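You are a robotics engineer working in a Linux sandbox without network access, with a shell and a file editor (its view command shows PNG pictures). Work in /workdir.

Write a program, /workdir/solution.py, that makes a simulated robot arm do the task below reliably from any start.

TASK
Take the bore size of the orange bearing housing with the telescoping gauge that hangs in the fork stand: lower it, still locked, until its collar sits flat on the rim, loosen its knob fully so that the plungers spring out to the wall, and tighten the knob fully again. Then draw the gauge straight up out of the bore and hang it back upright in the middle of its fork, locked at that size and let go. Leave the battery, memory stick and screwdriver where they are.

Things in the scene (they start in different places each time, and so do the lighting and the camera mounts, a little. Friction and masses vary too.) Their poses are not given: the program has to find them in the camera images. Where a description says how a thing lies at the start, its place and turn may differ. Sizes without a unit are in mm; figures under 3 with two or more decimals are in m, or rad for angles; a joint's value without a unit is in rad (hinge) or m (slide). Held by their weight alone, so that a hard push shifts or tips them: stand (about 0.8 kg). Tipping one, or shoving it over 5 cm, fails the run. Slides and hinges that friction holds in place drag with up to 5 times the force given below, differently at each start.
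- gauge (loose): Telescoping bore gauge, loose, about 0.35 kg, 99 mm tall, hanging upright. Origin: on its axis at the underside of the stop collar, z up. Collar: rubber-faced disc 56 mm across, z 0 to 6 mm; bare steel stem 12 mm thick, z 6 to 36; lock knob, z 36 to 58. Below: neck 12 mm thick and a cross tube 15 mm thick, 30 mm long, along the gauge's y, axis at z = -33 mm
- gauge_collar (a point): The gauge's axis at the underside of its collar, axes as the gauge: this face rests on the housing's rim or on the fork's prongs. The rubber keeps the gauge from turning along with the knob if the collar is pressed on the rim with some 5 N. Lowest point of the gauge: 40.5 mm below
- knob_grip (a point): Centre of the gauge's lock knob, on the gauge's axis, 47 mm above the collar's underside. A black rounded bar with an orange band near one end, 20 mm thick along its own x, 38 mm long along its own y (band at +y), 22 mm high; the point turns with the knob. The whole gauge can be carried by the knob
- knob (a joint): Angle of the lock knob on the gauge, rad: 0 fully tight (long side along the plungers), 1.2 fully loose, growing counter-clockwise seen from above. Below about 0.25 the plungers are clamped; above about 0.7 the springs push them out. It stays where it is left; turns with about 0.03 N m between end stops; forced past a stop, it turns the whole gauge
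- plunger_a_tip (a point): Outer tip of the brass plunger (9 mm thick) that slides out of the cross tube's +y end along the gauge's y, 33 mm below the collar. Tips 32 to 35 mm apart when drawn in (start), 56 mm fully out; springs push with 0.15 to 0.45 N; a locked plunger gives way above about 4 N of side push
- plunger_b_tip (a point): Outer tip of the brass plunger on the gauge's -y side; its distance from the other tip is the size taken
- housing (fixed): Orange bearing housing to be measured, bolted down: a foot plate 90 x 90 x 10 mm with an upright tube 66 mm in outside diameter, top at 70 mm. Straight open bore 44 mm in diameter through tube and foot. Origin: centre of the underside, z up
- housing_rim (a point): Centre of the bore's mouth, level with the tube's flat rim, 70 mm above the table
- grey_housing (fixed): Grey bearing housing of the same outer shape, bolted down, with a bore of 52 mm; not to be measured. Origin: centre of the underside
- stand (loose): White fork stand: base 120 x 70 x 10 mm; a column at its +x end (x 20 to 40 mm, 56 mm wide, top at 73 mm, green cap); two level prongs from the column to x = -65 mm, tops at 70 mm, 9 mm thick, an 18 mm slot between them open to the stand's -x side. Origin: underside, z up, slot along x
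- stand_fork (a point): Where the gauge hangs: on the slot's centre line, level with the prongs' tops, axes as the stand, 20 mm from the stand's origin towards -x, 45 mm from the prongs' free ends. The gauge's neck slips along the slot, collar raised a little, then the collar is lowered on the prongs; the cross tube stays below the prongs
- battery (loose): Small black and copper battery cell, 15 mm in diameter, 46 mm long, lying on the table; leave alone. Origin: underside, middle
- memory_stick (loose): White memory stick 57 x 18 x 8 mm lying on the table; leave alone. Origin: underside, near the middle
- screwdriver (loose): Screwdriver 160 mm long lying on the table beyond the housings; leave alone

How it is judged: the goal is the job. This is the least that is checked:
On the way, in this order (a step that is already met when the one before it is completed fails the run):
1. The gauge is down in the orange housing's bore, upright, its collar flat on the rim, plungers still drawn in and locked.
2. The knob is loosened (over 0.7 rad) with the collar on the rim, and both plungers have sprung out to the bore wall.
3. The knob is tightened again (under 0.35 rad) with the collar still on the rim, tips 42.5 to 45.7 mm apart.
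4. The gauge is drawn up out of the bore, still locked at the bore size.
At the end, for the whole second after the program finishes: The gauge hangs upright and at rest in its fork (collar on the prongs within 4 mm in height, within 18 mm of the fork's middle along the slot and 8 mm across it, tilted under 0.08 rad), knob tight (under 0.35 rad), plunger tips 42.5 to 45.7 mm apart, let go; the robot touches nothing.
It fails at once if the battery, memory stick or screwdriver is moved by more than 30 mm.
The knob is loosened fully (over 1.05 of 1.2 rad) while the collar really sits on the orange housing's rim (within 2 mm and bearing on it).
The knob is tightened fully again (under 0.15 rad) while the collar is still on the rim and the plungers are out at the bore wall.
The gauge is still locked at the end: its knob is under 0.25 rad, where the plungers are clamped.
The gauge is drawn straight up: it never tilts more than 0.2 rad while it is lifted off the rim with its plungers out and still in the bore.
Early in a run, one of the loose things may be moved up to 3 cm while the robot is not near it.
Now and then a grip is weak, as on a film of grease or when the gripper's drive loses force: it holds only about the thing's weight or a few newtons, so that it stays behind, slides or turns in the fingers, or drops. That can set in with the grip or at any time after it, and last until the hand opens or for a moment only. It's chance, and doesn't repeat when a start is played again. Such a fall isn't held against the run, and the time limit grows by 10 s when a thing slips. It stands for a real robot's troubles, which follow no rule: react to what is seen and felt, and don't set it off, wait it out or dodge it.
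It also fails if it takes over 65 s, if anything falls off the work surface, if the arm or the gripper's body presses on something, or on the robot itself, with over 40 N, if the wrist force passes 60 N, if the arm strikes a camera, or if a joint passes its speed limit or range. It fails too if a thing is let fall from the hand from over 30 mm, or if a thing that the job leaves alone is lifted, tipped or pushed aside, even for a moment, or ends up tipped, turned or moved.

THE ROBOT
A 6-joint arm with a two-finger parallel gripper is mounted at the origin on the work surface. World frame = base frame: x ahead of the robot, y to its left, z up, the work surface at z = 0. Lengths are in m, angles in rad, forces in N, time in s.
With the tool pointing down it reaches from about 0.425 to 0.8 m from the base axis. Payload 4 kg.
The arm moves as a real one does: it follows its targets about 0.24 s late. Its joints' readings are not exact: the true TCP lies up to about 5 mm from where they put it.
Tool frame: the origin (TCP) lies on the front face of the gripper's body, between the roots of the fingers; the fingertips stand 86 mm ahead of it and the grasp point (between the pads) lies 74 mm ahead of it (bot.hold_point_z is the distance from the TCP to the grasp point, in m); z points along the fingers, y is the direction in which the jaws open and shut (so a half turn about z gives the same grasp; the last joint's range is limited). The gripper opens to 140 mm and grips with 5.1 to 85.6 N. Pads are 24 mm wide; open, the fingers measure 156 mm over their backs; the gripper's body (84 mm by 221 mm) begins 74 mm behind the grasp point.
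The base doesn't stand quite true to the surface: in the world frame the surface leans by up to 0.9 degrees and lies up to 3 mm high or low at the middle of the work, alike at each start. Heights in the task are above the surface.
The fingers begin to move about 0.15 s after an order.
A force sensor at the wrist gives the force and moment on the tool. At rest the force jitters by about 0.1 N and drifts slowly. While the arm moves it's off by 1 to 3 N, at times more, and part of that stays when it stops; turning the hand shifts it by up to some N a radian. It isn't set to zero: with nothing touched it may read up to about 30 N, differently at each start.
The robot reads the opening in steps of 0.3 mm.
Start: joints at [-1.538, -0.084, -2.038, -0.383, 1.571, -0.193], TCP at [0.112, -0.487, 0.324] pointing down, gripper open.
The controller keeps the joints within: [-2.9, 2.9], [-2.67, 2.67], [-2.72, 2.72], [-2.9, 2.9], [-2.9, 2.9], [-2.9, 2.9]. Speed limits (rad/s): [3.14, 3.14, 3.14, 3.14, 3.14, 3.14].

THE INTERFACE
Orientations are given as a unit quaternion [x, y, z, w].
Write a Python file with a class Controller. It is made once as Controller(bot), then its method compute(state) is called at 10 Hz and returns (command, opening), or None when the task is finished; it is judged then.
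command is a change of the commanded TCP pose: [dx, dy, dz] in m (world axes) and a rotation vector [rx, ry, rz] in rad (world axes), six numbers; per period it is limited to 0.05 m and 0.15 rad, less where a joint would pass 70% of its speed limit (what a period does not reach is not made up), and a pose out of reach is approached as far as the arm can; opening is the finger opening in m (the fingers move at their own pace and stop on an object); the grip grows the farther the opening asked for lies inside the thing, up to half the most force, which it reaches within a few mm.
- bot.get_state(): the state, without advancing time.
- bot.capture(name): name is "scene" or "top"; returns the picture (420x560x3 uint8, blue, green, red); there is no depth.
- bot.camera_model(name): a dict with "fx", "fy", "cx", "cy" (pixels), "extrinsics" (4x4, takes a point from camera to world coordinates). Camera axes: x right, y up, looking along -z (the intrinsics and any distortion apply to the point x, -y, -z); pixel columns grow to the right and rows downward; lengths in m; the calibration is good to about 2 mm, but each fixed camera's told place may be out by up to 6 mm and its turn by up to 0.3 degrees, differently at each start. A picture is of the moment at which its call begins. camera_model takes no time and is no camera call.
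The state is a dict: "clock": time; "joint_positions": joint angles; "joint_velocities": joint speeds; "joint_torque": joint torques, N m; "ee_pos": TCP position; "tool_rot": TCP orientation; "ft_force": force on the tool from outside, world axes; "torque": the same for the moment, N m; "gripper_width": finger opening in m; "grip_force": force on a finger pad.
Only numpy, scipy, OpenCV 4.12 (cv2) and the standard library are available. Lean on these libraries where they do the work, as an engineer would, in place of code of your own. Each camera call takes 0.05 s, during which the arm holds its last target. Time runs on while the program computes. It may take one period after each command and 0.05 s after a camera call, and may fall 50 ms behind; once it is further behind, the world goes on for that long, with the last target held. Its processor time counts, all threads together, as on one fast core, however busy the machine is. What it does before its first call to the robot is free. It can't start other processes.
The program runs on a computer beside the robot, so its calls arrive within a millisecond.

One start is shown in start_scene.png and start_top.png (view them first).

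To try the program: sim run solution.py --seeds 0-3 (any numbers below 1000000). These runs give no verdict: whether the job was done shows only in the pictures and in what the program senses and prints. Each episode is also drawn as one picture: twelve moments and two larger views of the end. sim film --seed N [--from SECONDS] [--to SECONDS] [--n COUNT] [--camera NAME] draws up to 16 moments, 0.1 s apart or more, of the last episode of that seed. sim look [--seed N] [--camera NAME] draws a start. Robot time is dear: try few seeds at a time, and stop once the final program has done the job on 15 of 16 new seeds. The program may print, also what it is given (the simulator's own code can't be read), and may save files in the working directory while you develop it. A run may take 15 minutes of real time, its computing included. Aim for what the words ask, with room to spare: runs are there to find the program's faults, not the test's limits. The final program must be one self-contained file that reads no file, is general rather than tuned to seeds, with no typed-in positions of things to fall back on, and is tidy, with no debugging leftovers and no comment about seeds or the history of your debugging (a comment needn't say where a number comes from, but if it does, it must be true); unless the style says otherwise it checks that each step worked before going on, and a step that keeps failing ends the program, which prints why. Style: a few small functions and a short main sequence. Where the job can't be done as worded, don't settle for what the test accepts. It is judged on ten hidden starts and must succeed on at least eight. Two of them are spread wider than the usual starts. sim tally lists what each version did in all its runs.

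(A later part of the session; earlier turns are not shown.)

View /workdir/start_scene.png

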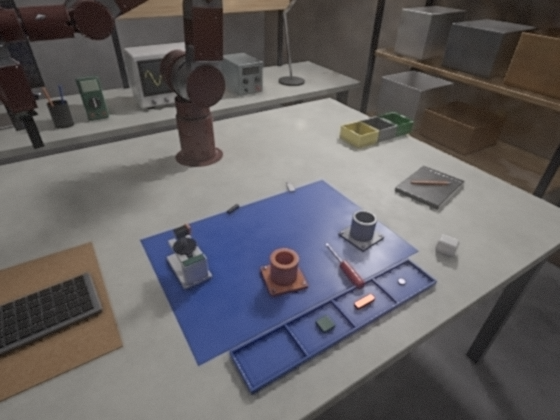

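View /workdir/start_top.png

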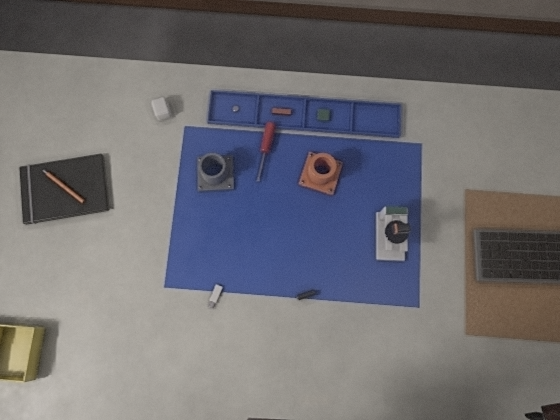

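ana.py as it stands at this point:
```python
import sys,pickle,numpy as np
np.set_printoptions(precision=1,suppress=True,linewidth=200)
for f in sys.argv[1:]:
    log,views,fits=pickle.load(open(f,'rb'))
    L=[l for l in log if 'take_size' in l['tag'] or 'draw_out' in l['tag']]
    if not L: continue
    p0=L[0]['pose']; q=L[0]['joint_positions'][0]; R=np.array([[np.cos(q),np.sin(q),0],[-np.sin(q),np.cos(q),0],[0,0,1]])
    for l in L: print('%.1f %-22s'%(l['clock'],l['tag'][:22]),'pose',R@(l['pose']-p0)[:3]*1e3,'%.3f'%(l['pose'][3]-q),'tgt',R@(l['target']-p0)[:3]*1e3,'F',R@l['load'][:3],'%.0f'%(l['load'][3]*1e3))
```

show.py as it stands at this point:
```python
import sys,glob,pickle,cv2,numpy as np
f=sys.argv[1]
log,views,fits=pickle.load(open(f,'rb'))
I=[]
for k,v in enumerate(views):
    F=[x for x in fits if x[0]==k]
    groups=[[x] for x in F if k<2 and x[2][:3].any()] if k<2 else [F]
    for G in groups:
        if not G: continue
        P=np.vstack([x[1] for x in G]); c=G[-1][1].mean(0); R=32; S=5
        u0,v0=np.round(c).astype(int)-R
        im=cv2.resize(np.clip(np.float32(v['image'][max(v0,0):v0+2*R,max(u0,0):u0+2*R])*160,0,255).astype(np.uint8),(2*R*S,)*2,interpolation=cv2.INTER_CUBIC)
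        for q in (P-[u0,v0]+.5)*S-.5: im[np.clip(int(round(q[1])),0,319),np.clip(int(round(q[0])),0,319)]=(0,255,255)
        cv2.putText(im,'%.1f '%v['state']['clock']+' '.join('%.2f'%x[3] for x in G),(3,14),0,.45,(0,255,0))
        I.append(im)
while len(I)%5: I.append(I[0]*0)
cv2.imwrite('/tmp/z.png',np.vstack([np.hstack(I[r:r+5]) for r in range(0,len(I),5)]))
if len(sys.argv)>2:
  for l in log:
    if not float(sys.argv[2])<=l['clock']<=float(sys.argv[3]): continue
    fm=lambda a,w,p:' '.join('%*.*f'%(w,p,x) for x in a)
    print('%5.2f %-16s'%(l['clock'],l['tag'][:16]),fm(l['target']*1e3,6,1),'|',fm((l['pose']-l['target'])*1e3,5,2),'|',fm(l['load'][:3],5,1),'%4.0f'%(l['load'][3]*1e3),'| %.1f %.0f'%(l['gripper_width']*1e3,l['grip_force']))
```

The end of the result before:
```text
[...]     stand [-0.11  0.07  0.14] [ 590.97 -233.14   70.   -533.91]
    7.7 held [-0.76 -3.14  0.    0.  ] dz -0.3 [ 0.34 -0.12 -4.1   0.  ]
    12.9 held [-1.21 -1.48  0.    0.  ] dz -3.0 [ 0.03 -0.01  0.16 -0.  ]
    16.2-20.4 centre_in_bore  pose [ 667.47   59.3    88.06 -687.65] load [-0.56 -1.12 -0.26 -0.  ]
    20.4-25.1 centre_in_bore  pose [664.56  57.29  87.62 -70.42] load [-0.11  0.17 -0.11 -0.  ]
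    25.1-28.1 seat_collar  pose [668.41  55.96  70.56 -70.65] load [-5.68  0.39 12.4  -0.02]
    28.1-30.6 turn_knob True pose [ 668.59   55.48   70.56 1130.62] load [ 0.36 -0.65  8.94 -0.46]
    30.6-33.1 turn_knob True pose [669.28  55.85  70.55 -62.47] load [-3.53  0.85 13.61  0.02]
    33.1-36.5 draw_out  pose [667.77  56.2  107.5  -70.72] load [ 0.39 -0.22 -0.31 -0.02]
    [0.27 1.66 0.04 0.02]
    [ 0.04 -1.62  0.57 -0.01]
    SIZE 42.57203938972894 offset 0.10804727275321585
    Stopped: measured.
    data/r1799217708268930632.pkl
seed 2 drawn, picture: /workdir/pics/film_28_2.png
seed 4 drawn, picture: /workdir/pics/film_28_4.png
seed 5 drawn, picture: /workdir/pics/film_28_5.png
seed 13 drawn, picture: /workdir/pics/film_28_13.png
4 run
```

```bash
cd /workdir; python3 ana.py data/r1799217726739978011.pkl | head -64 | cut -c1-110; python3 ana.py data/r1799217709254284463.pkl | sed -n '30,200p' | cut -c1-110;  python3 show.py data/r1799217709254284463.pkl 15.6 20.3;  python3 show.py data/r1799217709254284463.pkl 31 50 | grep -B7 -A4 -E 'feel.*\| +-?[0-9.]+ +-?[1-9]\.[0-9] '
```

```text
29.4 take_size/turn_knob/ke pose [0. 0. 0.] -0.011 tgt [-0.9 -0.5 -1.4] F [-6.7  0.2 13.6] -66
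29.5 take_size/turn_knob/ke pose [-0. -0. -0.] 0.014 tgt [-0.9 -0.5 -1.4] F [-9.4  0.1 16.3] -73
29.6 take_size/turn_knob/ke pose [-0. -0. -0.] 0.065 tgt [-0.9 -0.5 -1.3] F [-9.8  0.  16.7] -59
29.7 take_size/turn_knob/ke pose [-0. -0. -0.] 0.131 tgt [-0.9 -0.5 -1.2] F [-11.6  -0.3  17.6] -36
29.8 take_size/turn_knob/ke pose [ 0.  -0.1 -0. ] 0.205 tgt [-0.9 -0.5 -1.1] F [-10.    0.2  16.5] -22
29.9 take_size/turn_knob/ke pose [ 0.1 -0.1 -0. ] 0.283 tgt [-0.9 -0.5 -1.1] F [-10.5  -0.3  17.8] -6
30.0 take_size/turn_knob/ke pose [-0.  -0.2 -0. ] 0.362 tgt [-0.9 -0.5 -0.9] F [-11.7  -0.7  18.6] 4
30.1 take_size/turn_knob/ke pose [ 0.  -0.2 -0. ] 0.441 tgt [-0.9 -0.5 -0.8] F [-10.5  -0.2  17.7] 24
30.2 take_size/turn_knob/ke pose [ 0.1 -0.3 -0. ] 0.521 tgt [-0.9 -0.5 -0.7] F [-9.5 -0.4 16.5] 43
30.3 take_size/turn_knob/ke pose [ 0.1 -0.4 -0. ] 0.601 tgt [-0.9 -0.5 -0.6] F [-10.1  -1.   16.8] 57
30.4 take_size/turn_knob/ke pose [ 0.  -0.5 -0. ] 0.681 tgt [-0.9 -0.5 -0.5] F [-9.3 -1.1 16.1] 75
30.5 take_size/turn_knob/ke pose [ 0.  -0.6 -0. ] 0.761 tgt [-0.9 -0.5 -0.5] F [-9.1 -1.3 16. ] 98
30.6 take_size/turn_knob/ke pose [-0.1 -0.7 -0. ] 0.840 tgt [-0.9 -0.5 -0.4] F [-9.7 -1.4 17.4] 130
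30.7 take_size/turn_knob/ke pose [-0.1 -0.8 -0. ] 0.903 tgt [-0.9 -0.5 -0.3] F [-10.   -1.4  17.5] 148
30.8 take_size/turn_knob/ke pose [-0.2 -0.9 -0. ] 0.947 tgt [-0.9 -0.5 -0.2] F [-9.8 -2.  16.8] 155
30.9 take_size/turn_knob/ke pose [-0.2 -0.9 -0. ] 0.982 tgt [-0.9 -0.5 -0.1] F [-9.5 -2.1 15.8] 163
31.0 take_size/turn_knob/ke pose [-0.3 -1.  -0. ] 1.011 tgt [-0.9 -0.5 -0.1] F [-8.7 -2.3 15.5] 167
31.1 take_size/turn_knob/ke pose [-0.3 -1.  -0. ] 1.037 tgt [-0.9 -0.5 -0. ] F [-8.4 -2.  14.6] 192
31.2 take_size/turn_knob/ke pose [-0.4 -1.1 -0. ] 1.063 tgt [-0.9 -0.5 -0. ] F [-8.1 -2.2 13.9] 191
31.3 take_size/turn_knob/ke pose [-0.4 -1.1 -0. ] 1.088 tgt [-0.9 -0.5 -0. ] F [-7.7 -2.2 14.2] 194
31.4 take_size/turn_knob/ke pose [-0.4 -1.2 -0. ] 1.113 tgt [-0.9 -0.5 -0. ] F [-7.9 -2.  14.1] 194
31.5 take_size/turn_knob/ke pose [-0.4 -1.2 -0. ] 1.138 tgt [-0.9 -0.5 -0. ] F [-8.5 -2.4 14.9] 217
31.6 take_size/turn_knob/ke pose [-0.4 -1.2 -0. ] 1.163 tgt [-0.9 -0.5  0. ] F [-8.  -2.6 14. ] 221
31.7 take_size/turn_knob/ke pose [-0.4 -1.3 -0. ] 1.188 tgt [-0.9 -0.5  0. ] F [-8.  -2.5 14.3] 229
31.8 take_size/turn_knob/ke pose [-0.3 -1.3 -0. ] 1.213 tgt [-0.9 -0.5  0. ] F [-4.9 -2.1 12.1] 161
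31.9 take_size/turn_knob/ke pose [-0.2 -1.2  0. ] 1.238 tgt [-0.9 -0.5 -0. ] F [-1.2 -1.8  9. ] 173
32.0 take_size/turn_knob/ke pose [-0.2 -1.2  0. ] 1.263 tgt [-0.9 -0.5 -0.2] F [-0.5 -1.5  8.6] 187
32.1 take_size/turn_knob/ke pose [-0.2 -1.2  0. ] 1.288 tgt [-0.9 -0.5 -0.3] F [-0.8 -1.7  8.3] 191
32.2 take_size/turn_knob/ke pose [-0.2 -1.1  0. ] 1.313 tgt [-0.9 -0.5 -0.5] F [-0.2 -1.8  8.5] 198
32.3 take_size/turn_knob/ke pose [-0.2 -1.   0. ] 1.338 tgt [-0.9 -0.5 -0.7] F [ 0.1 -1.9  8.1] 211
32.4 take_size/turn_knob/ke pose [-0.2 -0.9  0. ] 1.362 tgt [-0.9 -0.5 -0.8] F [-0.2 -2.3  7.9] 238
32.5 take_size/turn_knob/ke pose [-0.1 -0.9  0. ] 1.356 tgt [-0.9 -0.5 -1. ] F [-1.6 -2.9 10.1] 355
32.6 take_size/turn_knob/ke pose [-0.1 -0.8 -0. ] 1.314 tgt [-0.9 -0.5 -1.1] F [-2.5 -3.1 12.2] 351
32.7 take_size/turn_knob/ke pose [-0.1 -0.7 -0. ] 1.252 tgt [-0.9 -0.5 -1.2] F [-4.3 -2.5 12.4] 318
32.8 take_size/turn_knob/ke pose [ 0.  -0.6 -0. ] 1.180 tgt [-0.9 -0.5 -1.2] F [-4.6 -2.6 13.6] 299
32.9 take_size/turn_knob/ke pose [ 0.1 -0.4 -0. ] 1.103 tgt [-0.9 -0.5 -1.3] F [-4.2 -2.8 13.1] 276
33.0 take_size/turn_knob/ke pose [ 0.1 -0.3 -0. ] 1.025 tgt [-0.9 -0.5 -1.3] F [-3.5 -1.6 13.1] 262
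33.1 take_size/turn_knob/ke pose [ 0.2 -0.1 -0. ] 0.945 tgt [-0.9 -0.5 -1.3] F [-2.  -1.9 11.9] 249
33.2 take_size/turn_knob/ke pose [ 0.3  0.  -0. ] 0.866 tgt [-0.9 -0.5 -1.4] F [-1.  -1.  11.4] 221
33.3 take_size/turn_knob/ke pose [ 0.4  0.1 -0. ] 0.786 tgt [-0.9 -0.5 -1.5] F [ 0.2 -1.2 11.1] 214
33.4 take_size/turn_knob/ke pose [0.5 0.3 0. ] 0.706 tgt [-0.9 -0.5 -1.5] F [-0.1 -1.  10.5] 193
33.5 take_size/turn_knob/ke pose [0.7 0.4 0. ] 0.626 tgt [-0.9 -0.5 -1.6] F [ 1.4 -0.3 10.3] 176
33.6 take_size/turn_knob/ke pose [0.8 0.5 0. ] 0.546 tgt [-0.9 -0.5 -1.8] F [ 2.5 -0.5  9.8] 160
33.7 take_size/turn_knob/ke pose [0.9 0.6 0.1] 0.467 tgt [-0.9 -0.5 -1.9] F [ 3.2 -0.6 10. ] 141
33.8 take_size/turn_knob/ke pose [1.  0.6 0.1] 0.404 tgt [-0.9 -0.5 -2. ] F [ 3.  -0.7 10. ] 113
33.9 take_size/turn_knob/ke pose [1.1 0.6 0.1] 0.359 tgt [-0.9 -0.5 -2.1] F [ 2.7 -0.3 10.5] 118
34.0 take_size/turn_knob/ke pose [1.2 0.7 0. ] 0.325 tgt [-0.9 -0.5 -2.2] F [ 2.7  0.  11.9] 110
34.1 take_size/turn_knob/ke pose [1.3 0.7 0. ] 0.296 tgt [-0.9 -0.5 -2.3] F [ 2.3  0.5 11.9] 97
34.2 take_size/turn_knob/ke pose [1.3 0.7 0. ] 0.269 tgt [-0.9 -0.5 -2.4] F [ 2.   0.1 12.5] 96
34.3 take_size/turn_knob/ke pose [1.4 0.7 0. ] 0.243 tgt [-0.9 -0.5 -2.4] F [ 1.8  0.1 12.5] 98
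34.4 take_size/turn_knob/ke pose [1.5 0.7 0. ] 0.218 tgt [-0.9 -0.5 -2.4] F [ 1.5  0.2 12.2] 87
34.5 take_size/turn_knob/ke pose [1.5 0.8 0. ] 0.193 tgt [-0.9 -0.5 -2.5] F [ 1.9  0.1 12.7] 77
34.6 take_size/turn_knob/ke pose [1.6 0.8 0. ] 0.168 tgt [-0.9 -0.5 -2.5] F [ 2.1  0.1 12.7] 83
34.7 take_size/turn_knob/ke pose [1.6 0.6 0. ] 0.143 tgt [-0.9 -0.5 -2.6] F [ 2.  -0.2 12.7] 162
34.8 take_size/turn_knob/ke pose [1.7 0.5 0. ] 0.118 tgt [-0.9 -0.5 -2.6] F [ 2.2 -1.1 12.9] 160
34.9 take_size/turn_knob/ke pose [1.7 0.4 0. ] 0.093 tgt [-0.9 -0.5 -2.6] F [ 2.3 -1.3 12.8] 161
35.0 take_size/turn_knob/ke pose [1.8 0.3 0. ] 0.068 tgt [-0.9 -0.5 -2.7] F [ 2.3 -1.  12.8] 163
35.1 take_size/turn_knob/ke pose [1.8 0.2 0. ] 0.043 tgt [-0.9 -0.5 -2.7] F [ 2.1 -1.2 13.1] 167
35.2 take_size/turn_knob/ke pose [1.8 0.1 0. ] 0.018 tgt [-0.9 -0.5 -2.7] F [ 2.1 -1.9 13. ] 162
35.3 take_size/turn_knob/ke pose [1.8 0.1 0. ] -0.007 tgt [-0.9 -0.5 -2.8] F [ 2.  -1.8 13.6] 156
35.4 take_size/turn_knob/ke pose [1.9 0.  0. ] -0.032 tgt [-0.9 -0.5 -2.8] F [ 2.1 -1.9 13.9] 165
35.5 take_size/turn_knob/ke pose [ 1.9 -0.   0. ] -0.055 tgt [-0.9 -0.5 -2.8] F [ 2.  -1.9 13.8] 149
35.6 take_size/turn_knob/ke pose [ 1.9 -0.   0. ] -0.050 tgt [-0.9 -0.5 -2.8] F [ 1.3 -1.7 14.2] -73
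35.7 take_size/turn_knob/ke pose [ 1.8 -0.  -0. ] -0.008 tgt [-0.9 -0.5 -2.8] F [-0.1 -1.8 15.4] -52
26.2 take_size/turn_knob/ke pose [ 1.9  1.3 -0.1] 0.986 tgt [-0.7 -0.3 -3. ] F [-7.   1.4 19.1] -4
26.3 take_size/turn_knob/ke pose [ 1.8  1.1 -0.1] 0.908 tgt [-0.7 -0.3 -2.9] F [-10.1   1.1  20.9] -1
26.4 take_size/turn_knob/ke pose [ 1.7  0.9 -0.1] 0.829 tgt [-0.7 -0.3 -2.7] F [-14.    0.9  23.7] 7
26.5 take_size/turn_knob/ke pose [ 1.6  0.8 -0.2] 0.750 tgt [-0.7 -0.3 -2.4] F [-15.3   0.1  25.1] 21
26.6 take_size/turn_knob/ke pose [ 1.4  0.6 -0.2] 0.670 tgt [-0.7 -0.3 -2.2] F [-14.7   0.2  25.1] 18
26.7 take_size/turn_knob/ke pose [ 1.2  0.5 -0.1] 0.590 tgt [-0.7 -0.3 -1.9] F [-13.8  -0.1  23.9] 23
26.8 take_size/turn_knob/ke pose [ 1.   0.4 -0.1] 0.510 tgt [-0.7 -0.3 -1.7] F [-13.8  -0.7  23.1] 32
26.9 take_size/turn_knob/ke pose [ 0.8  0.3 -0.1] 0.430 tgt [-0.7 -0.3 -1.4] F [-14.5  -0.4  23.2] 34
27.0 take_size/turn_knob/ke pose [ 0.6  0.2 -0.1] 0.351 tgt [-0.7 -0.3 -1.2] F [-14.2  -0.4  22.4] 40
27.1 take_size/turn_knob/ke pose [ 0.4  0.2 -0.1] 0.288 tgt [-0.7 -0.3 -0.9] F [-13.3  -0.6  20.9] 34
27.2 take_size/turn_knob/ke pose [ 0.3  0.2 -0.1] 0.243 tgt [-0.7 -0.3 -0.7] F [-12.1  -0.4  19.2] 40
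27.3 take_size/turn_knob/ke pose [ 0.2  0.2 -0.1] 0.208 tgt [-0.7 -0.3 -0.5] F [-10.6  -0.7  17.7] 41
27.4 take_size/turn_knob/ke pose [ 0.1  0.1 -0.1] 0.179 tgt [-0.7 -0.3 -0.4] F [-8.9 -0.5 16.3] 33
27.5 take_size/turn_knob/ke pose [-0.   0.1 -0.1] 0.152 tgt [-0.7 -0.3 -0.4] F [-8.  -0.9 15. ] 36
27.6 take_size/turn_knob/ke pose [-0.1  0.1 -0.1] 0.127 tgt [-0.7 -0.3 -0.3] F [-7.9 -0.6 14.9] 36
27.7 take_size/turn_knob/ke pose [-0.2  0.1 -0.1] 0.101 tgt [-0.7 -0.3 -0.3] F [-7.8 -0.9 14.8] 37
27.8 take_size/turn_knob/ke pose [-0.2  0.1 -0.1] 0.076 tgt [-0.7 -0.3 -0.3] F [-8.1 -0.8 14.9] 33
27.9 take_size/turn_knob/ke pose [-0.3  0.1 -0.1] 0.051 tgt [-0.7 -0.3 -0.3] F [-8.6 -0.6 15.4] 43
28.0 take_size/turn_knob/ke pose [-0.4  0.1 -0.1] 0.026 tgt [-0.7 -0.3 -0.2] F [-9.4 -0.8 15.5] 42
28.1 take_size/turn_knob/ke pose [-0.4  0.1 -0.1] 0.001 tgt [-0.7 -0.3 -0.2] F [-10.1  -0.7  15.6] 44
28.2 take_size/turn_knob/ke pose [-0.3  0.1 -0. ] -0.023 tgt [-0.7 -0.3 -0.1] F [-6.8 -0.4 13.2] 137
28.3 take_size/turn_knob/wa pose [-0.2  0.1 -0. ] -0.048 tgt [-0.7 -0.3 -0.1] F [-2.1 -0.6  9.8] 137
28.4 take_size/turn_knob/wa pose [-0.2  0.1 -0. ] -0.065 tgt [-0.7 -0.3 -0.1] F [-1.5 -0.4  9.6] 132
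28.5 take_size/turn_knob/wa pose [-0.2  0.1 -0. ] -0.074 tgt [-0.7 -0.3 -0.1] F [-1.5 -0.4  9.4] 130
28.6 draw_out               pose [-0.2  0.1 -0. ] -0.079 tgt [-0.7 -0.3  0.3] F [-1.6 -0.4  9.5] 139
28.7 draw_out               pose [-0.2  0.1 -0. ] -0.080 tgt [-0.7 -0.3  0.7] F [-1.2 -0.5  9.3] 132
28.8 draw_out               pose [-0.3  0.1  0. ] -0.082 tgt [-0.7 -0.3  1.1] F [2.1 0.1 6.1] 34
28.9 draw_out               pose [-0.6  0.1  0.1] -0.083 tgt [-0.7 -0.3  1.5] F [3.1 0.2 4.2] 8
29.0 draw_out               pose [-1.2  0.1  0.1] -0.083 tgt [-0.7 -0.3  2. ] F [2.1 0.3 3.1] 9
29.1 draw_out               pose [-1.7  0.1  0.1] -0.083 tgt [-0.7 -0.3  2.6] F [1.6 0.6 1.8] 14
29.2 draw_out               pose [-2.2  0.1  0.1] -0.083 tgt [-0.7 -0.3  3.2] F [ 0.8  0.6 -0.2] -5
29.3 draw_out               pose [-2.2  0.1  0.7] -0.083 tgt [-0.7 -0.3  4. ] F [ 0.2  0.2 -0.8] -4
29.4 draw_out               pose [-1.5  0.   2.1] -0.083 tgt [-0.7 -0.3  5. ] F [ 0.2  0.5 -0.3] -6
29.5 draw_out               pose [-1.1  0.   3.3] -0.083 tgt [-0.7 -0.3  6.1] F [ 0.2  0.5 -0.4] -6
29.6 draw_out               pose [-1.   0.   4.4] -0.083 tgt [-0.7 -0.3  7.4] F [-0.1  0.2 -0.7] -4
29.7 draw_out               pose [-0.8 -0.   5.6] -0.083 tgt [-0.7 -0.3  9. ] F [ 0.2  0.2 -0.6] -5
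29.8 draw_out               pose [-0.7 -0.   7. ] -0.083 tgt [-0.7 -0.3 10.8] F [ 0.4  0.1 -0.4] -4
29.9 draw_out               pose [-0.7 -0.   8.5] -0.083 tgt [-0.7 -0.3 12.8] F [ 0.4  0.1 -0.3] 0
30.0 draw_out               pose [-0.7 -0.  10.3] -0.083 tgt [-0.7 -0.3 14.8] F [ 0.4  0.  -0.4] -5
30.1 draw_out               pose [-0.6 -0.  12.2] -0.083 tgt [-0.7 -0.3 16.8] F [ 0.1  0.4 -0.4] -7
30.2 draw_out               pose [-0.6 -0.  14.2] -0.083 tgt [-0.7 -0.3 18.8] F [ 0.3  0.3 -0.4] 4
30.3 draw_out               pose [-0.6 -0.  16.2] -0.083 tgt [-0.7 -0.3 20.8] F [ 0.2  0.6 -0.5] -7
30.4 draw_out               pose [-0.6 -0.  18.1] -0.083 tgt [-0.7 -0.3 22.8] F [ 0.3  0.7 -1. ] -4
30.5 draw_out               pose [-0.6 -0.  20.1] -0.083 tgt [-0.7 -0.3 24.8] F [ 0.3  0.8 -0.7] -10
30.6 draw_out               pose [-0.6 -0.  22.1] -0.083 tgt [-0.7 -0.3 26.8] F [ 0.2  0.6 -0.5] 2
30.7 draw_out               pose [-0.6 -0.  24.1] -0.083 tgt [-0.7 -0.3 28.8] F [-0.   0.6 -0.5] -11
30.8 draw_out               pose [-0.6 -0.  26.1] -0.083 tgt [-0.7 -0.3 30.8] F [ 0.1  0.3 -0.1] -5
30.9 draw_out               pose [-0.6 -0.  28.1] -0.083 tgt [-0.7 -0.3 32.8] F [ 0.2  0.3 -0.4] -11
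31.0 draw_out               pose [-0.6 -0.  30.1] -0.083 tgt [-0.7 -0.3 34.8] F [-0.1  0.2 -0.7] 1
31.1 draw_out               pose [-0.6 -0.  32.1] -0.083 tgt [-0.7 -0.3 36.8] F [ 0.3  0.4 -0.8] 5
31.2 draw_out               pose [-0.6 -0.1 34.1] -0.083 tgt [-0.7 -0.3 38.8] F [ 0.3 -0.  -0.1] -9
31.3 draw_out               pose [-0.6 -0.2 36.2] -0.083 tgt [-0.7 -0.3 40.8] F [ 0.4 -0.2 -0.2] -11
15.68 enter_bore/feel   601.7  -40.3   88.0 -502.6 |  0.18  0.31  4.71  0.34 |  -0.2  -0.2   0.3    8 | 21.2 39
15.78 centre_in_bore/c  601.7  -40.3   88.0 -477.0 |  0.17  0.31  2.66 -25.33 |  -0.2  -0.1   0.2    1 | 21.2 39
15.88 centre_in_bore/c  601.7  -40.3   88.0 -409.8 | -0.03  0.34  0.94 -84.03 |  -0.1  -0.5   0.1   -3 | 21.2 39
15.98 centre_in_bore/c  601.7  -40.3   88.0 -326.7 |  0.10  0.33  0.40 -137.25 |  -0.4  -0.3  -0.3   13 | 21.2 39
16.08 centre_in_bore/c  601.7  -40.3   88.0 -259.5 |  0.26  0.28  0.28 -151.87 |  -0.6  -0.4  -0.1    5 | 21.2 39
16.18 centre_in_bore/c  601.7  -40.3   88.0 -233.8 |  0.25  0.29  0.14 -114.52 |  -0.8   0.1  -0.2    1 | 21.2 39
16.28 centre_in_bore/c  601.7  -40.3   88.0 -233.8 |  0.27  0.29  0.10 -61.35 |  -0.4  -0.2  -0.1    9 | 21.2 39
16.38 centre_in_bore/c  601.7  -40.3   88.0 -233.8 |  0.27  0.29  0.09 -28.84 |  -0.4  -0.2  -0.1   12 | 21.2 39
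16.48 centre_in_bore/c  601.7  -40.3   88.0 -233.8 |  0.25  0.29  0.05 -12.68 |  -0.3  -0.1   0.4   -1 | 21.2 39
16.58 centre_in_bore/c  602.7  -40.5   88.0 -233.8 | -0.75  0.53  0.01 -5.30 |   0.3  -0.2  -0.2   -3 | 21.2 39
16.68 centre_in_bore/c  603.7  -40.7   88.0 -233.8 | -1.78  0.78 -0.28 -2.05 |   0.3  -0.0   0.1   -4 | 21.2 39
16.78 centre_in_bore/c  604.7  -40.9   88.0 -233.8 | -2.17  0.88 -0.46 -0.65 |   0.1  -0.0  -0.2   -2 | 21.2 39
16.88 centre_in_bore/c  605.8  -41.2   88.0 -233.8 | -2.06  0.85 -0.04 -0.07 |   0.1   0.1  -0.0   -5 | 21.2 39
16.98 centre_in_bore/c  606.9  -41.5   88.0 -233.8 | -2.28  0.92 -0.11  0.21 |  -0.0  -0.1   0.0    4 | 21.2 39
17.08 centre_in_bore/c  608.0  -41.7   88.0 -233.8 | -2.37  0.95 -0.13  0.32 |   0.1   0.1  -0.1  -10 | 21.2 39
17.18 centre_in_bore/c  609.1  -42.0   88.0 -233.8 | -2.36  0.95 -0.08  0.37 |  -0.0   0.2  -0.0    3 | 21.2 39
17.28 centre_in_bore/c  610.2  -42.3   88.0 -233.8 | -2.59  0.81 -0.24  0.37 |  -0.9  -0.3   0.2    1 | 21.2 39
17.38 centre_in_bore/c  611.3  -42.5   88.0 -233.8 | -2.98  0.61 -0.56  0.33 |  -2.0  -0.6   0.4   10 | 21.2 39
17.48 centre_in_bore/c  612.4  -42.8   88.0 -233.8 | -3.29  0.26 -0.79  0.16 |  -3.4  -1.3   0.4   20 | 20.9 40
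17.58 centre_in_bore/c  609.2  -42.0   88.0 -233.8 |  0.79 -1.00 -0.90  0.09 |  -4.2  -1.6   0.4   28 | 20.9 40
17.68 centre_in_bore/c  608.2  -41.8   88.0 -233.8 |  2.05 -1.29 -0.80 -0.01 |  -3.5  -2.1   0.2    8 | 20.9 40
17.78 centre_in_bore/c  607.3  -41.6   88.0 -233.8 |  2.38 -1.03 -0.75 -0.21 |  -2.0  -2.3  -0.7   -4 | 20.9 40
17.88 centre_in_bore/c  606.3  -41.3   88.0 -233.8 |  2.63 -0.45 -0.27  0.13 |  -2.0  -1.4  -0.5    6 | 20.9 40
17.98 centre_in_bore/c  605.1  -41.1   88.0 -233.8 |  3.06 -0.18  0.15  0.17 |  -1.0  -1.2  -0.4   -5 | 20.9 40
18.08 centre_in_bore/c  604.0  -40.8   88.0 -233.8 |  3.39  0.14  0.45  0.52 |  -0.1  -0.9  -0.1  -13 | 20.9 40
18.18 centre_in_bore/c  602.8  -40.5   88.0 -233.8 |  3.52  0.50  0.53  0.86 |   0.3  -0.4  -0.1   -5 | 20.9 40
18.28 centre_in_bore/c  601.7  -40.2   88.0 -233.8 |  3.37  0.62  0.38  0.96 |   0.3  -0.1  -0.6  -11 | 20.9 40
18.38 centre_in_bore/c  600.6  -40.0   88.0 -233.8 |  3.14  0.35  0.19  0.92 |   0.4  -0.3  -0.4   -5 | 20.9 40
18.48 centre_in_bore/c  599.4  -39.7   88.0 -233.8 |  3.05  0.24  0.13  0.94 |   0.4   0.0  -0.3   -2 | 20.9 40
18.58 centre_in_bore/c  598.3  -39.4   88.0 -233.8 |  2.98  0.11  0.10  0.92 |   0.1  -0.2  -0.3   -4 | 20.9 40
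18.68 centre_in_bore/c  597.1  -39.2   88.0 -233.8 |  2.93  0.06  0.06  0.94 |   0.0   0.1  -0.2   -4 | 20.9 40
18.78 centre_in_bore/c  596.0  -38.9   88.0 -233.8 |  2.90 -0.00  0.05  0.92 |   0.1  -0.1  -0.4   -6 | 20.9 40
18.88 centre_in_bore/c  594.9  -38.6   88.0 -233.8 |  2.88 -0.03  0.03  0.93 |   0.0  -0.3  -0.0  -10 | 20.9 40
18.98 centre_in_bore/c  593.7  -38.3   88.0 -233.8 |  2.87 -0.07  0.03  0.93 |   0.3  -0.2  -0.1   -3 | 20.9 40
19.08 centre_in_bore/c  592.6  -38.1   88.0 -233.8 |  2.86 -0.08  0.02  0.81 |   0.4  -0.2  -0.1   -3 | 20.9 40
19.18 centre_in_bore/c  591.4  -37.8   88.0 -233.8 |  2.87 -0.16  0.04  0.73 |   0.4   0.0  -0.3  -14 | 20.9 40
19.28 centre_in_bore/c  590.3  -37.5   88.0 -233.8 |  2.96 -0.47  0.16  0.37 |   0.7  -0.6  -0.3  -15 | 20.9 40
19.38 centre_in_bore/c  589.1  -37.3   88.0 -233.8 |  3.05 -0.70  0.28  0.14 |   1.0  -0.9  -0.1  -22 | 20.9 40
19.48 centre_in_bore/c  588.0  -37.0   88.0 -233.8 |  3.28 -0.70  0.46  0.13 |   2.4  -1.0  -0.7   -6 | 20.6 41
19.58 centre_in_bore/c  591.3  -37.8   88.0 -233.8 | -0.67 -0.80  0.96 -0.86 |   4.6  -3.0  -1.4  -27 | 19.9 43
19.68 centre_in_bore/c  591.9  -37.9   88.0 -233.8 | -1.29 -0.44  1.15 -0.42 |   4.7  -2.5  -1.0  -24 | 19.9 43
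19.78 centre_in_bore/c  593.6  -38.3   88.0 -233.8 | -2.43 -0.20  1.11 -0.43 |   2.0  -2.1   0.1  -22 | 19.9 43
19.88 centre_in_bore/c  595.9  -38.9   88.0 -233.8 | -4.01  0.30  0.51 -0.66 |   1.0  -2.4   0.5  -25 | 19.9 43
19.98 centre_in_bore/c  598.2  -39.4   88.0 -233.8 | -5.14  1.13 -0.27 -0.37 |   0.5  -1.3  -0.1  -17 | 19.9 43
20.08 centre_in_bore/c  599.9  -39.8   88.0 -233.8 | -4.85  1.79 -0.59  0.01 |   0.3  -0.4  -0.4   -7 | 19.9 43
20.18 centre_in_bore/c  600.5  -40.0   88.0 -233.8 | -3.27  1.80 -0.51  0.40 |   0.4   0.1   0.0   -3 | 19.9 43
20.28 seat_collar/set_  600.5  -40.0   86.6 -233.8 | -1.51  1.32  1.05  0.33 |   0.3  -0.1   0.2    0 | 19.9 43
35.08 enter_fork/feel   617.4   13.0   90.0 -308.8 |  0.44  1.16 -0.04  0.32 |  -0.1   0.0  -0.1    5 | 19.9 43
35.18 enter_fork/feel   617.2   12.6   90.0 -308.8 |  0.44  1.16 -0.03  0.33 |  -0.2   0.0   0.0    8 | 19.9 43
35.28 enter_fork/feel   617.1   12.2   90.0 -308.8 |  0.44  1.16 -0.03  0.33 |  -0.0  -0.0  -0.0    6 | 19.9 43
35.38 enter_fork/feel   617.0   11.8   90.0 -308.8 |  0.44  1.16 -0.03  0.33 |  -0.1  -0.0  -0.1    6 | 19.9 43
35.48 enter_fork/feel   616.9   11.5   90.0 -308.8 |  0.44  1.16 -0.03  0.33 |  -0.2   0.0  -0.1    6 | 19.9 43
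35.58 enter_fork/feel   616.8   11.1   90.0 -308.8 |  0.49  1.33 -0.00  0.46 |   0.0   0.5  -0.1    6 | 19.9 43
35.68 enter_fork/feel   616.7   10.7   90.0 -308.8 |  0.53  1.52  0.03  0.60 |   0.3   0.9  -0.2   13 | 19.9 43
35.78 enter_fork/feel   616.5   10.4   90.0 -308.8 |  0.57  1.70  0.06  0.73 |   0.4   1.3  -0.1   12 | 19.9 43
35.88 enter_fork/feel   617.1   12.1   90.0 -308.8 | -0.05 -0.21  0.09  0.78 |   0.5   1.5   0.0   17 | 19.9 43
35.98 enter_fork/move   617.4   13.0   90.0 -308.8 | -0.35 -1.10  0.08  0.82 |   0.5   1.7  -0.0   13 | 19.9 43
36.08 enter_fork/move   618.1   15.1   90.0 -308.8 | -1.03 -3.25  0.09 -0.05 |   0.6   1.4  -0.4   14 | 19.9 43
36.18 enter_fork/move   618.7   17.3   90.0 -308.8 | -1.24 -4.92  0.38 -0.52 |  -0.0   0.5  -0.1   -0 | 19.9 43
36.28 enter_fork/move   619.0   18.2   90.0 -308.8 | -0.80 -4.49  0.46 -0.82 |   0.2  -0.0   0.3    1 | 19.9 43
--
40.58 enter_fork/feel   583.6  -92.9   90.0 -308.8 | -0.07 -0.56 -0.01  0.34 |   0.0  -0.3   0.1   -4 | 19.9 43
40.68 enter_fork/feel   583.7  -92.5   90.0 -308.8 | -0.08 -0.55 -0.02  0.34 |   0.2  -0.3   0.1    4 | 19.9 43
40.78 enter_fork/feel   583.8  -92.1   90.0 -308.8 | -0.10 -0.55 -0.03  0.34 |   0.1  -0.3   0.2  -10 | 19.9 43
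40.88 enter_fork/feel   584.0  -91.7   90.0 -308.8 | -0.10 -0.55 -0.03  0.33 |   0.1  -0.3   0.1    5 | 19.9 43
40.98 enter_fork/feel   584.1  -91.4   90.0 -308.8 | -0.10 -0.55 -0.03  0.33 |   0.2  -0.2   0.3   -3 | 19.9 43
41.08 enter_fork/feel   584.2  -91.0   90.0 -308.8 | -0.13 -0.69 -0.03  0.26 |  -0.2  -0.5   0.1   -2 | 19.9 43
41.18 enter_fork/feel   584.3  -90.6   90.0 -308.8 | -0.18 -0.88 -0.02  0.10 |  -0.2  -0.9   0.3    6 | 19.9 43
41.28 enter_fork/feel   584.4  -90.3   90.0 -308.8 | -0.22 -1.07 -0.01 -0.03 |  -0.3  -1.4   0.3    2 | 19.9 43
41.38 enter_fork/feel   584.1  -91.3   90.0 -308.8 |  0.19  0.16  0.00 -0.09 |  -0.5  -1.7   0.3    4 | 19.9 43
41.48 enter_fork/move   583.8  -92.3   90.0 -308.8 |  0.52  1.21 -0.00 -0.10 |  -0.6  -1.9   0.3    1 | 19.9 43
41.58 enter_fork/move   583.0  -94.7   90.0 -308.8 |  1.31  3.66  0.00  0.22 |  -0.7  -1.9   0.3    5 | 19.9 43
41.68 enter_fork/move   582.3  -97.1   90.0 -308.8 |  2.02  5.62 -0.08  1.07 |  -0.4  -0.9   0.2    5 | 19.9 43
41.78 enter_fork/move   581.9  -98.1   90.0 -308.8 |  1.68  5.49 -0.51  1.51 |   0.2   0.1   0.1   12 | 19.9 43
Traceback (most recent call last):
  File "/workdir/ana.py", line 8, in <module>
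    for l in L: print('%.1f %-22s'%(l['clock'],l['tag'][:22]),'pose',R@(l['pose']-p0)[:3]*1e3,'%.3f'%(l['pose'][3]-q),'tgt',R@(l['target']-p0)[:3]*1e3,'F',R@l['load'][:3],'%.0f'%(l['load'][3]*1e3))
                ~~~~~^^^^^^^^^^^^^^^^^^^^^^^^^^^^^^^^^^^^^^^^^^^^^^^^^^^^^^^^^^^^^^^^^^^^^^^^^^^^^^^^^^^^^^^^^^^^^^^^^^^^^^^^^^^^^^^^^^^^^^^^^^^^^^^^^^^^^^^^^^^^^^^^^^^^^^^^^^^^^^^^^^^^^^^^^^^^^^^^
BrokenPipeError: [Errno 32] Broken pipe
```

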